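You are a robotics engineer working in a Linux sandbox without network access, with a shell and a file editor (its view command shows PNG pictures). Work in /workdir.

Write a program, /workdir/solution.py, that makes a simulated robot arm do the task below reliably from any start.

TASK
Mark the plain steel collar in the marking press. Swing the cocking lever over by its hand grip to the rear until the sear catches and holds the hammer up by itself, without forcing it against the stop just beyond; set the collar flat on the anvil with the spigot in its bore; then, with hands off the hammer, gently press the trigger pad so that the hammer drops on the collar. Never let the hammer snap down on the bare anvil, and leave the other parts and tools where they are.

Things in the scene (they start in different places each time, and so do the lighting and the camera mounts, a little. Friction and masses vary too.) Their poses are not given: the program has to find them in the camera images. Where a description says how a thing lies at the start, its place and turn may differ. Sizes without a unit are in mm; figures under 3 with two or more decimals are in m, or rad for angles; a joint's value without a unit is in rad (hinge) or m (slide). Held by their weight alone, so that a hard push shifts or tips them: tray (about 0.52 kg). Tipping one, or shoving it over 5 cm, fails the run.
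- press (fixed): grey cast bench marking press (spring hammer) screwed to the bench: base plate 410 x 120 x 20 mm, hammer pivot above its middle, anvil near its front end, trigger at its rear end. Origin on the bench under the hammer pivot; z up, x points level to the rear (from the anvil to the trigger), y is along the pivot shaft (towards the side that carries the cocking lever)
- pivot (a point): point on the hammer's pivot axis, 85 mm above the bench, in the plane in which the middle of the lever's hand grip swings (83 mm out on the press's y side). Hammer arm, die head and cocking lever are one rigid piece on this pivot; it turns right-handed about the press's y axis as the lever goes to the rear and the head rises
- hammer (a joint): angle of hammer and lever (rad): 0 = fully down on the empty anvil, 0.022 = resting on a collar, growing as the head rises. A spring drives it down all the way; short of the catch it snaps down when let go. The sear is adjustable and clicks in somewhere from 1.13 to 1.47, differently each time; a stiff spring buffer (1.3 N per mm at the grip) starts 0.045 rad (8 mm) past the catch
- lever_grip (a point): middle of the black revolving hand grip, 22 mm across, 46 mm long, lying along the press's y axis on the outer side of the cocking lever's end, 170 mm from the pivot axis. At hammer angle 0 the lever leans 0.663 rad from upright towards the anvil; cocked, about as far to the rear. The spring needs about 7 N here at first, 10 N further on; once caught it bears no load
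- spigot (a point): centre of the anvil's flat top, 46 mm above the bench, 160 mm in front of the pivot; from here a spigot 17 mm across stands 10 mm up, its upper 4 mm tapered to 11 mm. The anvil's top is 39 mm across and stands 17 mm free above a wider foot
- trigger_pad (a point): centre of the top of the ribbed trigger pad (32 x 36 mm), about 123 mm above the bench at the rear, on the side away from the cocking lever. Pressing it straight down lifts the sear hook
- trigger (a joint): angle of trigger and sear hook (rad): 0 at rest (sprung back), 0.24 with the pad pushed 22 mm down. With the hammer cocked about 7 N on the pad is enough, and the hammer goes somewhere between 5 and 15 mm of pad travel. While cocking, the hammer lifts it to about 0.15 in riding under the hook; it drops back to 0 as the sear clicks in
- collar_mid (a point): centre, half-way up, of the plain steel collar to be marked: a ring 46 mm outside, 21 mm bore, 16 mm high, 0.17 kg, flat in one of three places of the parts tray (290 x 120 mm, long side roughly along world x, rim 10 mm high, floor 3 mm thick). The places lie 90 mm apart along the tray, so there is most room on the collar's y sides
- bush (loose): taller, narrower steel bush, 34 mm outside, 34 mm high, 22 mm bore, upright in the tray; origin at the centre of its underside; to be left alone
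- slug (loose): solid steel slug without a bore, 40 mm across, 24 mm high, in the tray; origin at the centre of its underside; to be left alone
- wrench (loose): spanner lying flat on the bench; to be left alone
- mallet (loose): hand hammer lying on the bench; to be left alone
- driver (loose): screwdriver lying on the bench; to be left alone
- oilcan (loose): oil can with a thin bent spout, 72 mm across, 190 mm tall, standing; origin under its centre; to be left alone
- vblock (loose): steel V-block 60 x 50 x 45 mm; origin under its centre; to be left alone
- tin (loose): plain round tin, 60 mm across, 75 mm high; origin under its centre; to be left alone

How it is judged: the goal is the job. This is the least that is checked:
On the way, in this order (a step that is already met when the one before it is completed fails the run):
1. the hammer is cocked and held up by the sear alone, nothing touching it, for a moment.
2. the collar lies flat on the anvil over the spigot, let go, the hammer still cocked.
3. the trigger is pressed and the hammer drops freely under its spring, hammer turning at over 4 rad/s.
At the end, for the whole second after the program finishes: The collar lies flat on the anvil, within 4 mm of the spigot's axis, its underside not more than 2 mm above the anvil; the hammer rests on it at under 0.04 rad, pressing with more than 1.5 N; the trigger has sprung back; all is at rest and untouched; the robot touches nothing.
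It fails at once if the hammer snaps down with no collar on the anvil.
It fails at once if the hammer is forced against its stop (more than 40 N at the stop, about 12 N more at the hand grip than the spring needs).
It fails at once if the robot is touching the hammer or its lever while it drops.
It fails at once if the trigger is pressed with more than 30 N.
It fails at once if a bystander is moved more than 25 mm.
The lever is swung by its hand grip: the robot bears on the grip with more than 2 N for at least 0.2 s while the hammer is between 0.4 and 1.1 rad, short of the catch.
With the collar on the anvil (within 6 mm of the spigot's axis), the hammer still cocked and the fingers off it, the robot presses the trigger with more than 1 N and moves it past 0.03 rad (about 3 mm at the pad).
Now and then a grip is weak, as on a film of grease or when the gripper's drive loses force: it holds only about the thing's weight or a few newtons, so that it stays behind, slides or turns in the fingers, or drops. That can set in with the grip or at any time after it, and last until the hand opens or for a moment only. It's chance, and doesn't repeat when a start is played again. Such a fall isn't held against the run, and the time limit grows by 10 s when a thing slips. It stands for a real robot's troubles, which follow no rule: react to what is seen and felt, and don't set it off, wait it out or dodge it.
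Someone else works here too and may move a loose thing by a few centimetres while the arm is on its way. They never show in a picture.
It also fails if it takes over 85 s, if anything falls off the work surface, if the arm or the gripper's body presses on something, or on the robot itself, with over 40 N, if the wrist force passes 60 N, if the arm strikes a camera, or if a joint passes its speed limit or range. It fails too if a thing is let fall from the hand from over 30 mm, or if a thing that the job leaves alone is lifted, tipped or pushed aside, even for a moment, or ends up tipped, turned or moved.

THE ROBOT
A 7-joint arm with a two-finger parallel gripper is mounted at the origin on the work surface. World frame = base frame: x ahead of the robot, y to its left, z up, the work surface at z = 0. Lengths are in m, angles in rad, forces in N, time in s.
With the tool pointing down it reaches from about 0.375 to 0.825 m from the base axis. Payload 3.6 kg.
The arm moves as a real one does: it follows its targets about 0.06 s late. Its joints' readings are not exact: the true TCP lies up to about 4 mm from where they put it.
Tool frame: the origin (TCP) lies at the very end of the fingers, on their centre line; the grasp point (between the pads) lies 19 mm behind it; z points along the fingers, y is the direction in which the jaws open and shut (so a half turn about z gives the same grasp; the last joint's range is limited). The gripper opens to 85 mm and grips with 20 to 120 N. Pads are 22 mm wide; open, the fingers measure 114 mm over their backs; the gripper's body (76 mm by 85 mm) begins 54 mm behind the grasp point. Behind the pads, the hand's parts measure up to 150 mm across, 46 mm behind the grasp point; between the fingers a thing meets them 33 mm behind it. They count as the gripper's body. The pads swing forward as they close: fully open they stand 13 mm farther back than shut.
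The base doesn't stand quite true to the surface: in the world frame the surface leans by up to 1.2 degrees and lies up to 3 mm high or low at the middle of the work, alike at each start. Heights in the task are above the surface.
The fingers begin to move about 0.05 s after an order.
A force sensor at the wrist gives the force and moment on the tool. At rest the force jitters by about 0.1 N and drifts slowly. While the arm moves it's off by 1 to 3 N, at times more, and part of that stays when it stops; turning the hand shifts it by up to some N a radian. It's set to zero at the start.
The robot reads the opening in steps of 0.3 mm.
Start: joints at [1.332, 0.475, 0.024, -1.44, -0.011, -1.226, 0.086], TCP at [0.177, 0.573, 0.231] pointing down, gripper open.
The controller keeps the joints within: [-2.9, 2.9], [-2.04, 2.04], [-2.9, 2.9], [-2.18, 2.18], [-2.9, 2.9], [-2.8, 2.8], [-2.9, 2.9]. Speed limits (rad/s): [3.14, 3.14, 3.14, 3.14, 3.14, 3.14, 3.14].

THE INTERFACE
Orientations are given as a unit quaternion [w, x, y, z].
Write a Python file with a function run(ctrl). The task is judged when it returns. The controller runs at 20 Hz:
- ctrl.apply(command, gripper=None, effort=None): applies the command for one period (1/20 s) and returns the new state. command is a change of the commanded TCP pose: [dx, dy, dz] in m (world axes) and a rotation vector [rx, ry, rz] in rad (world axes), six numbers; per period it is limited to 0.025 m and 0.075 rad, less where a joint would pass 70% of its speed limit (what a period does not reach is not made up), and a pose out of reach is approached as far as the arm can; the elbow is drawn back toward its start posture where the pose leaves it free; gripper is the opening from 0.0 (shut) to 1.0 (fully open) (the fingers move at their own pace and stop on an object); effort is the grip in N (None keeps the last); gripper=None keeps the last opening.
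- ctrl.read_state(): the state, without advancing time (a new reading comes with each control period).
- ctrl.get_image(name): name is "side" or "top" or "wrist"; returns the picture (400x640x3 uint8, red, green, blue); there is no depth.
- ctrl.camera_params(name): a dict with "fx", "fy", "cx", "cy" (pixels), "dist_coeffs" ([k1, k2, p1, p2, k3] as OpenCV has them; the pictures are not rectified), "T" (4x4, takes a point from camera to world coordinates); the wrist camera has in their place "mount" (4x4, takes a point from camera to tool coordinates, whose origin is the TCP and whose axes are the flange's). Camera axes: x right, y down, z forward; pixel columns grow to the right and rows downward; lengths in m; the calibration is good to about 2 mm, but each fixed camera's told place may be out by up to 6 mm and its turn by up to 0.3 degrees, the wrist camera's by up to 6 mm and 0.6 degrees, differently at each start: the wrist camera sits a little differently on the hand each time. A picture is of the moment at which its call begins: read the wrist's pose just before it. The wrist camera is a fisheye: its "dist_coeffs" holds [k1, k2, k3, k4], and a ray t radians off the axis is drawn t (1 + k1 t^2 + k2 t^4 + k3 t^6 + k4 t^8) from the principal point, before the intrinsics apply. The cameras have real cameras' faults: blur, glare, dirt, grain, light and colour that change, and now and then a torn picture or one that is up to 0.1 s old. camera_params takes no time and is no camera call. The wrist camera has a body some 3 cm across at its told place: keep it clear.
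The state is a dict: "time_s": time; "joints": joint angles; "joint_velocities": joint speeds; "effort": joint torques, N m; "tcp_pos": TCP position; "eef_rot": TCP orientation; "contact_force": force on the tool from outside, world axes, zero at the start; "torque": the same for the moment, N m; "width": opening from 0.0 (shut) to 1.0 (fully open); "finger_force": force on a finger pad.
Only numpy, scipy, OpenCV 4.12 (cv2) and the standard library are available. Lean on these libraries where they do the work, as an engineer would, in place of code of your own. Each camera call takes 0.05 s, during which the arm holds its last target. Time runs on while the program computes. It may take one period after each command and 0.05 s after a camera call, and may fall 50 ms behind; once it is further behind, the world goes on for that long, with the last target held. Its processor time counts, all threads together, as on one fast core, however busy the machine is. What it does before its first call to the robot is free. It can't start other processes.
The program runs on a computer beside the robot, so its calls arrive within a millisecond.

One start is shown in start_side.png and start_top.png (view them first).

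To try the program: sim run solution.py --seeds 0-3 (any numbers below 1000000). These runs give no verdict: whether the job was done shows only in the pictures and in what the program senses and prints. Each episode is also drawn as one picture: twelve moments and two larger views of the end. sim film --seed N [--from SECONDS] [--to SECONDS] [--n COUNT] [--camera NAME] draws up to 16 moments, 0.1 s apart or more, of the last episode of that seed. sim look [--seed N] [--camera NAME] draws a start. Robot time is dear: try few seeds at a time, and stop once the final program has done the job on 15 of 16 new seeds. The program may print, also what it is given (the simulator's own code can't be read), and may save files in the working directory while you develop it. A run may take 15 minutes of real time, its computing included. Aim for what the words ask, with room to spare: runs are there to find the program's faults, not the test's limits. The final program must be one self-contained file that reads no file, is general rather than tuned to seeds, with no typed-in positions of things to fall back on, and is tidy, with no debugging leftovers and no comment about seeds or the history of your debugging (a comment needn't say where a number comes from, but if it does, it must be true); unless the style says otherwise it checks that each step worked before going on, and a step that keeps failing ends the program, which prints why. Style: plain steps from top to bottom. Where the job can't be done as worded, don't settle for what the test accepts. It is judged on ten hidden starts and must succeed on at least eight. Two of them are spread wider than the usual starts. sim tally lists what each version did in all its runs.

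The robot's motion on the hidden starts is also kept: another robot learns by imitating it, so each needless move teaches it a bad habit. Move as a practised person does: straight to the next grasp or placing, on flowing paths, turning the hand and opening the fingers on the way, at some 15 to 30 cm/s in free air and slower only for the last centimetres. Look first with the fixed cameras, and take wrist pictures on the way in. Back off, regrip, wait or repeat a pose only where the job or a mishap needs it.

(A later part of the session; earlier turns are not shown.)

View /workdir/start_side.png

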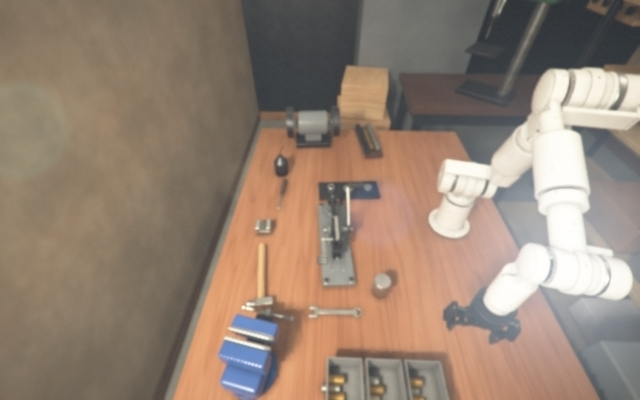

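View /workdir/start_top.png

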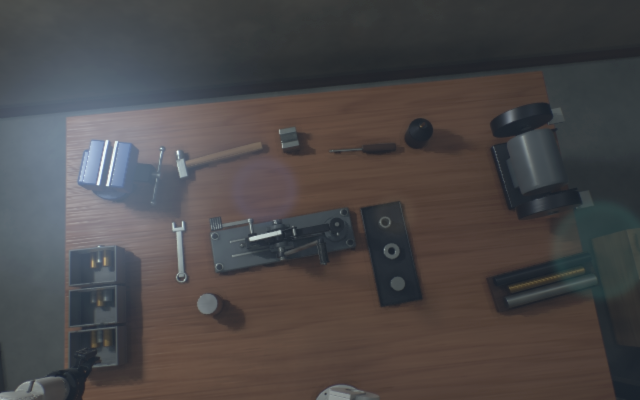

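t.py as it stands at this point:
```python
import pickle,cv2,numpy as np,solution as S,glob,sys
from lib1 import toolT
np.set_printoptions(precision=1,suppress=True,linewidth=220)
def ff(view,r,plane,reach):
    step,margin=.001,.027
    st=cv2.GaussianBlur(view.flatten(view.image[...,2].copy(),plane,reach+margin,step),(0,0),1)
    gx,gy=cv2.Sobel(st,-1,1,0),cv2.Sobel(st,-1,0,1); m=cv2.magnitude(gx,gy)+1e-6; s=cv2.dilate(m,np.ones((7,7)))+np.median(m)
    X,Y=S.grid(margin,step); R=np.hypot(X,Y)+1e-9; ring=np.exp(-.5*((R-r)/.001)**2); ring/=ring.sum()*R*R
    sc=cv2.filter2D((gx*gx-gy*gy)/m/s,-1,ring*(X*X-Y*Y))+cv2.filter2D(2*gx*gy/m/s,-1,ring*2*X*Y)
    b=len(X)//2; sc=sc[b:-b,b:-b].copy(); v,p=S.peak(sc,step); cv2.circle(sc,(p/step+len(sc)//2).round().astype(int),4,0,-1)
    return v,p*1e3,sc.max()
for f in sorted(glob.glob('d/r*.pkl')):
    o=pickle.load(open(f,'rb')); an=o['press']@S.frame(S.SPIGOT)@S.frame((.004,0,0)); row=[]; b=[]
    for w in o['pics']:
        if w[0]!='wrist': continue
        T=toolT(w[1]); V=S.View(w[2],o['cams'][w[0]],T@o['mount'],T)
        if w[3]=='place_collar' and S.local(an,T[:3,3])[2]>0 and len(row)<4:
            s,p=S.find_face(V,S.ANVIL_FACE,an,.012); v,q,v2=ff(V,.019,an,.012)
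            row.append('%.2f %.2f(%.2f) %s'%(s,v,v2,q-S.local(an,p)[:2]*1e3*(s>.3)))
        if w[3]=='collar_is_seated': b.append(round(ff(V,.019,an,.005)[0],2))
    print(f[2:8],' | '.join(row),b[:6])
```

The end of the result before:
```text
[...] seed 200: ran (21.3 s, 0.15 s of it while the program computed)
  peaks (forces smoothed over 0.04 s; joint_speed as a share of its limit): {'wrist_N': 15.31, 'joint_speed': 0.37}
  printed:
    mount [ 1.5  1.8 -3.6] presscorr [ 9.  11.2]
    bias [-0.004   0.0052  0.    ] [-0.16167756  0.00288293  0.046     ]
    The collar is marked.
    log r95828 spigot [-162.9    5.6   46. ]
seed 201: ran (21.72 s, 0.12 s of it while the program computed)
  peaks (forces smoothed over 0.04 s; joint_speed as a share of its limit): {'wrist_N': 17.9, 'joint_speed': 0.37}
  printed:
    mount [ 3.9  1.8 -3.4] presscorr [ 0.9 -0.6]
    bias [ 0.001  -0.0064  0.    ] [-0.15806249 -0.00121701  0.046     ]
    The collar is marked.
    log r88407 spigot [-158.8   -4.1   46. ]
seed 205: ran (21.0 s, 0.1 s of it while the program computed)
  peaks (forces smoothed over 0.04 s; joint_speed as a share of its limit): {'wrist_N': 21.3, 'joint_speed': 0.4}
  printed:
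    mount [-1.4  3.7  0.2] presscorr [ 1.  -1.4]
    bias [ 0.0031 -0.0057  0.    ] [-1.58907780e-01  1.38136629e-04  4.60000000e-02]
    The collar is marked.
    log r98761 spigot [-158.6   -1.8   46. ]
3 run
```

```bash
cd /workdir; cat > t.py <<'E'
import pickle,numpy as np,solution as S,glob,sys
np.set_printoptions(precision=1,suppress=True,linewidth=250)
for n in ('r87126','r72464','r98761'):
    o=pickle.load(open('d/%s.pkl'%n,'rb')); L=o['log']
    c=o['pics'][0][1]['tcp_pos']+np.cumsum([l['d'][:3] for l in L],0)+[.0039,.0008,.0013]; p=np.array([l['tcp_pos'] for l in L])
    c=S.local(o['press'],c)*1e3; p=S.local(o['press'],p)*1e3
    I=[i for i,l in enumerate(L) if l['tag']=='place_collar'][-36:]
    for i in I: print(round(L[i]['time_s'],2),c[i],p[i],L[i]['contact_force'],(L[i]['joints']-L[I[-1]]['joints'])*1e3,L[i]['effort'][[0,2]])
    print()
E
python3 t.py
```

```text
13.89 [-199.     0.4   82.6] [-204.8    0.1   82.3] [ 2.   0.  -1.6] [-61.3 -12.2  -2.5  78.9   2.3 -90.8 -66. ] [ 3.4 -4.8]
13.99 [-194.6    0.5   81.9] [-197.3    1.1   82.1] [ 1.6 -0.7 -2. ] [-50.5 -15.9  -3.4  70.7   3.1 -90.4 -58.6] [ 2.9 -5.2]
14.04 [-190.4    0.6   81.2] [-194.3   -0.    81.7] [ 0.9  0.6 -2.4] [-45.6 -17.8  -3.7  65.5   3.5 -82.7 -53.5] [ 2.9 -4.8]
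14.09 [-186.5    0.7   80.4] [-191.2    0.1   81.1] [ 0.9 -0.5 -1.6] [-40.9 -19.8  -4.1  59.7   3.8 -78.  -47.8] [ 2.8 -4.7]
14.14 [-182.8    0.7   79.5] [-187.9    0.8   80.4] [ 1.1 -1.2 -1.8] [-35.6 -21.5  -4.9  53.9   3.9 -74.5 -42.2] [ 4.5 -3.7]
14.19 [-179.3    0.7   78.6] [-183.8    0.8   79.6] [ 1.4 -0.1 -2.2] [-29.6 -22.9  -4.9  48.7   4.4 -71.  -36.9] [ 2.7 -4.6]
14.24 [-176.1    0.7   77.6] [-179.8    0.6   78.7] [ 0.6 -0.9 -2.1] [-23.9 -23.9  -4.9  43.9   4.6 -67.3 -31.8] [ 2.5 -4.9]
14.29 [-173.     0.7   76.6] [-176.3    0.5   77.7] [ 1.2 -0.6 -2. ] [-18.6 -24.7  -4.9  39.4   4.8 -63.7 -27. ] [ 2.4 -5.1]
14.34 [-171.     0.9   75.5] [-173.1    0.5   76.7] [ 1.1 -0.4 -2. ] [-13.9 -25.2  -4.9  35.3   4.9 -60.2 -22.9] [ 2.4 -5.2]
14.39 [-168.7    0.9   74.4] [-170.2    0.4   75.6] [ 0.6 -0.2 -2.5] [ -9.6 -25.4  -5.   31.5   5.  -56.7 -19.4] [ 2.6 -5.1]
14.44 [-167.     1.    73.1] [-167.8    0.5   74.5] [ 1.  -1.  -2.4] [ -5.8 -25.4  -5.1  28.    5.  -53.3 -16.3] [ 2.4 -4.9]
14.49 [-165.6    1.1   71.8] [-165.7    0.4   73.5] [ 1.1 -0.3 -1.9] [ -2.7 -25.4  -5.2  24.8   5.  -50.  -13.7] [ 2.3 -5. ]
14.54 [-164.4    1.2   70.5] [-164.     0.2   72.7] [ 1.8 -0.7 -2.4] [ -0.1 -25.4  -5.2  22.1   5.  -46.6 -11.5] [ 2.5 -4.8]
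14.59 [-163.5    1.3   69.1] [-162.6    0.1   71.9] [ 1.4 -0.4 -2.5] [  2.  -25.5  -5.2  19.6   5.  -43.3  -9.7] [ 2.5 -4.6]
14.64 [-162.7    1.4   67.7] [-161.6    0.1   71.1] [ 1.1 -0.8 -2.4] [  3.5 -25.5  -5.2  17.2   5.  -40.   -8.2] [ 2.5 -4.4]
14.69 [-162.1    1.5   66.3] [-161.     0.1   70.4] [ 1.  -0.7 -2.5] [  4.5 -25.5  -5.2  14.9   5.  -36.7  -6.9] [ 2.5 -4.1]
14.74 [-161.5    1.6   64.8] [-160.6    0.1   69.5] [ 1.  -0.9 -1.7] [  5.  -25.1  -5.2  12.9   4.9 -33.4  -5.9] [ 2.6 -3.7]
14.79 [-161.1    1.7   63.3] [-160.5    0.3   67.9] [ 1.1 -0.7 -1.9] [  5.  -23.6  -5.2  11.    4.9 -30.2  -5. ] [ 2.4 -3.3]
14.84 [-160.8    1.6   61.8] [-160.6    0.7   66. ] [ 1.1 -0.6 -1.9] [  4.7 -21.5  -5.2   9.2   4.9 -27.1  -4.2] [ 2.1 -2.7]
14.89 [-160.5    1.3   60.3] [-160.9    1.    64. ] [ 1.4 -0.3 -1.8] [  4.1 -19.1  -5.2   7.9   4.9 -24.2  -3.5] [ 2.  -1.9]
14.94 [-160.1    1.1   58.8] [-161.3    1.3   62.1] [ 1.2 -0.6 -1.7] [  3.3 -16.4  -5.2   7.    4.9 -21.3  -2.7] [ 2.8 -1. ]
14.99 [-159.6    0.9   57.3] [-162.     1.5   60.1] [ 1.9 -0.5 -1.7] [  2.2 -13.9  -5.2   6.2   4.9 -18.6  -1.8] [ 2.8 -0.1]
15.04 [-159.     0.6   55.8] [-162.9    1.9   58.3] [ 2.  -0.3 -1.7] [  0.6 -11.4  -5.    5.4   4.4 -15.9  -0.8] [ 2.8 -0.2]
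15.09 [-158.2    0.3   54.5] [-163.1    1.9   56.6] [ 1.3 -0.5 -1.6] [  0.5  -9.1  -5.    4.7   3.6 -13.2   0.5] [6.4 1.2]
15.14 [-157.7    0.1   53.2] [-161.5    1.3   55.1] [ 1.6 -0.2 -1.7] [  2.5  -7.1  -4.1   3.9   3.4 -10.7   1.8] [ 2.7 -0.3]
15.19 [-158.2    0.2   52.2] [-159.9    0.8   53.6] [ 1.3 -0.7 -2.3] [ 4.4 -5.3 -3.3  3.1  3.1 -8.4  2.5] [ 2.3 -0.4]
15.24 [-158.8    0.4   51.3] [-158.9    0.4   52.5] [ 1.5 -0.2 -1.5] [ 5.8 -3.9 -2.8  2.3  2.7 -6.5  2.5] [ 1.6 -0.4]
15.29 [-159.6    0.6   50.5] [-158.2    0.2   51.5] [ 1.4 -0.2 -1.6] [ 6.7 -2.6 -2.4  1.8  2.3 -4.7  2.3] [-1.6 -0.3]
15.34 [-160.3    0.9   49.9] [-157.8    0.    50.7] [ 1.4 -0.7 -1.6] [ 7.1 -1.7 -2.1  1.3  2.  -3.3  1.1] [-2.8 -0.3]
15.39 [-161.     1.1   49.4] [-157.8    0.    50.1] [ 1.1 -0.5 -1.7] [ 7.  -0.9 -1.8  0.8  1.6 -2.1 -0.1] [-2.8 -0.2]
15.44 [-161.5    1.3   49.1] [-158.1    0.1   49.6] [ 1.4 -0.6 -2. ] [ 6.3 -0.4 -1.5  0.5  1.3 -1.2 -1. ] [-2.8 -0.3]
15.49 [-161.7    1.3   48.9] [-158.8    0.3   49.3] [ 1.5 -0.9 -2.1] [ 5.1 -0.  -1.3  0.2  1.1 -0.7 -1.7] [-2.4 -0.2]
15.54 [-161.6    1.3   48.9] [-159.7    0.6   49.1] [ 1.3 -0.6 -2.3] [ 3.5  0.1 -1.1  0.   0.8 -0.3 -1.9] [-2.4 -0.1]
15.59 [-161.2    1.2   48.9] [-160.7    1.    49.1] [ 1.3 -0.7 -1.8] [ 1.6  0.1 -0.8 -0.1  0.6 -0.2 -1.9] [-2.4 -0.2]
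15.64 [-159.8    0.7   48.9] [-161.3    1.1   49. ] [ 2.1  3.6 -1.6] [-0.2  0.1 -0.  -0.1  0.8 -0.1 -1.6] [ 1.9 -1.7]
15.69 [-159.8    0.7   48.9] [-161.4    1.    49.1] [ 1.2  0.1 -0.2] [0. 0. 0. 0. 0. 0. 0.] [ 1.9 -0.5]

13.48 [-200.7   -0.4   82.6] [-210.    -0.    83.5] [-0.7 -2.9 -2. ] [-81.2 -43.1 -12.5  42.9  -1.1 -84.3 -79.8] [6.5 1.1]
13.58 [-196.6   -0.3   81.9] [-199.9    0.6   82.6] [-0.9  0.5 -1. ] [-66.2 -43.7  -8.4  39.3  -1.  -85.8 -70.6] [ 3.  -0.4]
13.63 [-192.7   -0.3   81.1] [-195.5   -0.4   82.1] [-0.1 -0.2 -1.4] [-57.9 -43.8  -7.9  37.3  -1.  -81.2 -63.9] [ 2.8 -0.2]
13.68 [-188.9   -0.2   80.3] [-191.4   -1.3   81.4] [ 1.1  0.2 -2. ] [-50.3 -43.8  -7.5  34.8  -1.  -75.9 -56.3] [ 2.6 -0.2]
13.73 [-185.2   -0.2   79.5] [-187.6   -1.1   80.7] [-0.3  0.6 -1.9] [-43.2 -43.8  -7.2  32.4  -1.  -73.8 -48.9] [ 2.7 -0.2]
13.78 [-181.8   -0.2   78.5] [-184.    -0.9   80.1] [ 0.2  0.3 -1.6] [-36.7 -43.8  -6.8  30.1  -1.  -71.5 -41.8] [ 2.6 -0.1]
13.83 [-178.6   -0.2   77.6] [-180.7   -0.9   79.5] [ 0.3  0.1 -2. ] [-30.6 -43.8  -6.5  28.1  -1.  -69.1 -35.2] [ 2.6 -0.1]
13.88 [-175.6   -0.2   76.6] [-177.6   -1.    79. ] [-0.3  0.1 -1.4] [-24.9 -43.8  -6.1  26.2  -1.  -66.6 -29. ] [ 2.6 -0.2]
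13.93 [-174.2    0.4   75.5] [-174.8   -1.1   78.5] [ 0.   0.2 -1.7] [-19.7 -43.8  -5.8  24.3  -1.3 -63.8 -23.9] [ 2.3 -0.3]
13.98 [-171.7    0.5   74.3] [-172.4   -0.7   77.7] [-0.5  0.6 -1.4] [-15.  -43.7  -5.6  21.8  -1.3 -60.9 -20.2] [ 1.9 -0.4]
14.03 [-170.1    0.5   73.1] [-170.5   -0.4   76.5] [-0.2  0.2 -1.5] [-11.6 -42.5  -5.3  19.8  -1.3 -58.1 -16.2] [ 2.3 -0.1]
14.08 [-168.4    0.4   71.8] [-169.1   -0.3   75.1] [-0.3  0.4 -1.1] [ -8.9 -40.5  -5.1  18.2  -1.3 -55.  -12.8] [ 2.7 -0.1]
14.13 [-166.8    0.4   70.5] [-167.8   -0.2   73.4] [-0.2  0.2 -1.4] [ -6.7 -38.1  -4.8  16.8  -1.3 -52.   -9.6] [ 2.8 -0.1]
14.18 [-165.5    0.3   69.1] [-166.6   -0.1   71.8] [-0.1  0.2 -1.6] [ -4.7 -35.5  -4.4  15.5  -1.3 -48.8  -6.8] [ 2.6 -0.1]
14.23 [-164.4    0.2   67.7] [-165.6   -0.1   70.1] [-0.1  0.2 -1.9] [ -3.  -33.   -4.   14.3  -1.3 -45.7  -4.3] [ 2.8 -0. ]
14.28 [-163.5    0.1   66.3] [-164.7   -0.1   68.5] [ 0.3  0.6 -1.7] [ -1.5 -30.4  -3.7  13.2  -1.3 -42.5  -2.2] [ 2.8 -0.3]
14.33 [-162.9    0.    64.8] [-164.    -0.1   66.9] [ 0.3  0.4 -1. ] [ -0.3 -27.9  -3.4  12.1  -1.3 -39.2  -0.7] [ 2.7 -0.2]
14.38 [-162.6   -0.    63.3] [-163.4   -0.1   65.3] [-0.1  0.5 -0.9] [  0.6 -25.4  -3.1  11.   -1.3 -35.9   0.4] [ 2.5 -0.3]
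14.43 [-162.5   -0.    61.8] [-163.    -0.1   63.7] [ 0.3  0.2 -1.1] [  1.1 -22.9  -2.7  10.   -1.3 -32.6   1. ] [ 2.4 -0.3]
14.48 [-162.4   -0.1   60.3] [-162.9   -0.1   62.1] [-0.2  0.4 -1.2] [  1.2 -20.4  -2.5   8.9  -1.3 -29.2   1.2] [ 2.6 -0.1]
14.53 [-162.4   -0.1   58.8] [-162.9   -0.1   60.5] [-0.2  0.3 -1.9] [  1.  -17.9  -2.2   7.8  -1.3 -25.7   1.2] [ 2.2 -0.3]
14.58 [-162.4   -0.1   57.3] [-163.    -0.1   59. ] [-0.2  0.6 -1.4] [  0.6 -15.5  -2.    6.7  -1.3 -22.3   1.2] [ 2.1 -0.3]
14.63 [-162.3   -0.1   55.8] [-163.3   -0.1   57.4] [-0.2  0.5 -1.6] [ -0.1 -13.1  -1.7   5.7  -1.3 -18.9   1.2] [ 2.6 -0.2]
14.68 [-162.1   -0.1   54.4] [-163.7   -0.1   56. ] [ 0.   0.4 -1.5] [ -1.1 -10.8  -1.4   4.6  -1.3 -15.6   1.2] [ 2.8 -0.2]
14.73 [-161.8   -0.1   53.2] [-164.3   -0.    54.6] [-0.4  0.1 -1.2] [ -2.3  -8.6  -1.2   3.7  -1.3 -12.6   1.3] [ 2.7 -0.2]
14.78 [-161.3   -0.2   52.1] [-165.     0.1   53.4] [-0.1  0.3 -1.6] [-3.8 -6.7 -1.   2.9 -1.3 -9.9  1.8] [ 3.1 -0.1]
14.83 [-160.8   -0.2   51.2] [-164.6    0.1   52.3] [-0.5 -0.4 -1.8] [-3.  -4.9 -1.   2.1 -1.4 -7.5  2.6] [3.7 0.4]
14.88 [-160.8   -0.3   50.5] [-163.3   -0.1   51.4] [-0.1  0.3 -1.3] [-1.  -3.5 -0.6  1.6 -0.8 -5.4  3.3] [ 2.4 -0.6]
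14.93 [-161.2   -0.2   49.9] [-162.4   -0.2   50.6] [-0.3  0.  -1.5] [ 0.4 -2.4 -0.4  1.1 -0.5 -3.7  3.4] [ 2.5 -0.4]
14.98 [-161.7   -0.2   49.4] [-161.9   -0.2   50. ] [-0.  -0.  -1.4] [ 1.2 -1.4 -0.3  0.6 -0.3 -2.3  3.4] [ 1.8 -0.4]
15.03 [-162.2   -0.1   49.1] [-161.7   -0.2   49.6] [-0.1  0.1 -1.5] [ 1.4 -0.8 -0.2  0.3 -0.2 -1.3  2.4] [-0.  -0.3]
15.08 [-162.5   -0.1   48.9] [-161.8   -0.2   49.3] [ 0.   0.5 -1.9] [ 1.2 -0.3 -0.2  0.1 -0.1 -0.6  1.4] [-1.4 -0.2]
15.13 [-162.7   -0.1   48.9] [-162.1   -0.2   49.1] [ 0.   0.7 -1.4] [ 0.7 -0.1 -0.2 -0.  -0.  -0.3  0.6] [-2.1 -0.2]
15.18 [-162.8   -0.1   48.9] [-162.5   -0.2   49.1] [ 0.3  0.6 -1.7] [-0.1 -0.  -0.2 -0.1  0.  -0.1  0.1] [-2.2 -0.1]
15.23 [-162.4   -0.3   48.9] [-162.6   -0.2   49.1] [-0.3  0.1 -1.6] [-0.3  0.  -0.2 -0.1  0.  -0.1  0. ] [-0.1  0.1]
15.28 [-162.4   -0.3   48.9] [-162.4   -0.3   49.1] [0.2 0.5 0.4] [0. 0. 0. 0. 0. 0. 0.] [ 0.  -0.3]

13.55 [-207.4    0.2   84.3] [-211.6   -0.5   85.7] [-1.8 -0.8 -1. ] [ -76.3  -64.7  -33.3    7.8   14.8  -66.1 -115.4] [ 2.8 -0.2]
13.65 [-203.3    0.2   83.7] [-208.2   -0.9   85.1] [-1.9 -0.6 -1.2] [ -71.1  -63.7  -31.9    7.8   14.   -64.4 -105.7] [ 3.1 -0.1]
13.7 [-199.2    0.2   83.2] [-206.1   -1.2   84.7] [-2.1 -2.6 -1.7] [-67.  -63.  -31.7   7.7  12.9 -63.2 -98.9] [6.9 2. ]
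13.75 [-195.2    0.3   82.5] [-201.4   -1.4   84.3] [-1.3 -0.3 -1.7] [-59.8 -62.2 -30.    7.8  12.8 -62.1 -91.1] [ 3.  -0.3]
13.85 [-191.2    0.3   81.9] [-192.3   -0.9   83.3] [-1.7 -0.9 -1.1] [-44.6 -61.  -27.8   6.8  12.2 -60.4 -81.5] [ 3.  -0.2]
13.9 [-187.4    0.3   81.2] [-188.2   -0.7   82.6] [-1.9 -1.2 -0.7] [-37.7 -60.2 -26.8   6.1  11.6 -59.1 -75. ] [ 2.6 -0.5]
13.95 [-183.7    0.3   80.4] [-184.4   -0.4   81.8] [-2.2 -1.1 -0.9] [-31.5 -59.1 -25.5   5.4  11.1 -57.8 -67.6] [ 2.2 -0.7]
14.0 [-180.1    0.2   79.5] [-181.1   -0.2   80.9] [-1.9 -0.9 -1. ] [-26.2 -57.8 -24.3   4.8  10.5 -56.2 -60.3] [ 2.6 -0.4]
14.05 [-176.8    0.2   78.6] [-178.    -0.1   79.9] [-1.1 -1.2 -1.1] [-21.3 -56.3 -23.2   4.4   9.9 -54.6 -53.3] [ 2.6 -0.3]
14.1 [-173.6    0.2   77.7] [-175.    -0.1   79. ] [-0.7 -1.  -1.5] [-16.7 -54.8 -22.    4.    9.4 -52.8 -46.7] [ 2.6 -0.4]
14.15 [-170.6    0.2   76.6] [-172.2   -0.    77.9] [-1.9 -0.8 -2.1] [-12.4 -53.1 -20.9   3.6   8.9 -50.9 -40.4] [ 2.7 -0.3]
14.2 [-169.5    0.3   75.5] [-169.7   -0.    76.9] [-1.6 -0.1 -1.6] [ -8.8 -51.5 -19.6   3.1   8.6 -48.8 -35.3] [ 1.1 -1.2]
14.25 [-166.9    0.2   74.4] [-168.3    0.1   75.7] [-1.9 -0.2 -1.3] [ -6.9 -49.9 -18.7   2.2   8.1 -46.5 -31.5] [ 3.  -0.2]
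14.3 [-164.8    0.1   73.2] [-167.3    0.    74.6] [-1.6 -0.6 -0.9] [ -5.6 -48.1 -17.8   1.8   7.6 -44.3 -27. ] [ 2.8 -0.3]
14.35 [-162.4    0.    72. ] [-166.3   -0.2   73.4] [-1.8 -0.8 -1.5] [ -4.5 -46.1 -16.9   1.5   7.3 -42.  -22.6] [ 2.9 -0.4]
14.4 [-160.3   -0.1   70.7] [-165.3   -0.4   72.1] [-2.  -0.4 -1.6] [ -3.6 -43.9 -15.8   1.2   6.9 -39.6 -18.1] [ 2.8 -0.4]
14.45 [-158.4   -0.2   69.4] [-164.4   -0.6   70.8] [-1.8 -1.9 -1.1] [ -2.3 -41.7 -15.1   0.9   6.3 -37.1 -14. ] [6.3 1.2]
14.5 [-156.7   -0.4   68. ] [-161.9   -0.6   69.5] [-1.8 -0.4 -1.1] [  1.3 -39.5 -14.1   0.6   6.  -34.6 -10.2] [ 2.8 -0.2]
14.55 [-156.1   -0.7   66.7] [-159.2   -0.7   68.1] [-1.7 -0.4 -1.5] [  5.1 -37.2 -12.7   0.4   6.1 -32.1  -7.2] [ 2.3 -0.5]
14.6 [-156.1   -1.    65.3] [-156.8   -0.8   66.8] [-1.  -0.7 -1.4] [  8.5 -34.8 -11.7   0.3   5.6 -29.5  -5.9] [ 2.3 -0.5]
14.65 [-156.6   -1.4   63.9] [-154.8   -0.9   65.4] [-1.5 -0.6 -1. ] [ 11.5 -32.4 -10.8   0.1   5.3 -26.9  -5.6] [-0.5 -0.5]
14.7 [-157.5   -1.9   62.4] [-153.    -1.1   64. ] [-1.8  0.1 -1.4] [ 13.7 -30.   -9.6  -0.1   5.1 -24.3  -5.6] [-7.  -1.9]
14.75 [-158.5   -2.5   61. ] [-153.3   -1.6   62.6] [-2.  -0.6 -1.7] [ 12.  -27.5  -8.5  -0.1   4.9 -21.6  -6.9] [-3.9 -1. ]
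14.8 [-158.6   -2.8   59.6] [-155.1   -2.2   61.2] [-2.4 -0.6 -1.1] [  8.6 -24.9  -8.3  -0.1   4.2 -19.1  -8.3] [-2.5 -0.3]
14.85 [-157.9   -3.2   58.2] [-156.8   -2.8   59.8] [-1.9 -0.6 -1.1] [  4.8 -22.4  -7.7  -0.1   3.9 -16.4  -8.5] [-2.4 -0.3]
14.9 [-156.9   -3.4   56.8] [-158.6   -3.4   58.4] [-1.4 -0.7 -1.2] [  0.8 -19.9  -6.9  -0.1   3.6 -13.8  -8.2] [-2.1 -0.4]
14.95 [-155.4   -3.6   55.4] [-160.1   -3.8   57. ] [-1.5 -2.9 -1.4] [ -1.3 -17.3  -7.3  -0.3   2.8 -11.2  -6. ] [4.1 1.6]
15.0 [-153.7   -3.9   54.1] [-158.7   -2.8   55.5] [-1.9 -0.6 -1. ] [  0.  -14.9  -5.5  -0.5   2.6 -12.7  -3.2] [ 2.6 -0. ]
15.05 [-153.6   -5.    53. ] [-157.2   -2.5   54.2] [-4.3 -2.5  3.4] [  1.9 -12.5  -4.5  -0.5   2.  -11.8  -4.3] [2.3 0.4]
15.1 [-153.3   -5.6   52. ] [-157.4   -2.1   52.7] [-7.  -3.1  0. ] [  1.5  -9.9  -3.9  -0.8   1.4 -11.2  -2.6] [3.  1.2]
15.15 [-152.7   -6.6   51.2] [-157.5   -1.9   51.1] [-7.5 -4.6  0.1] [  1.5  -7.   -3.8  -0.8   0.8 -10.1  -1.6] [3.5 2. ]
15.2 [-152.4   -7.3   50.5] [-157.4   -1.6   49.8] [-7.4 -4.9  0.2] [ 1.5 -4.5 -3.1 -0.8  0.  -9.7 -0.5] [3.  2.2]
15.25 [-152.1   -8.1   49.9] [-157.4   -1.5   48.8] [-10.8  -4.3   5. ] [ 1.6 -2.4 -2.8 -0.6 -0.9 -9.6  0.3] [2.  2.4]
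15.3 [-151.8   -8.8   49.5] [-157.7   -1.6   48.3] [-15.4  -1.5  12.3] [  1.6  -1.1  -3.6   0.4  -0.2 -10.1   1.1] [1.5 2.4]
15.4 [-154.5   -5.5   49.2] [-157.7   -1.6   48.3] [-17.2  -1.5  15.1] [  1.6  -0.4  -3.7   1.5  -0.2 -11.7   1.7] [-2.5  1.1]
15.45 [-154.5   -5.5   49.2] [-156.1   -4.3   47.3] [-2.2 -0.4 -0.4] [0. 0. 0. 0. 0. 0. 0.] [ 1.9 -0.2]
```

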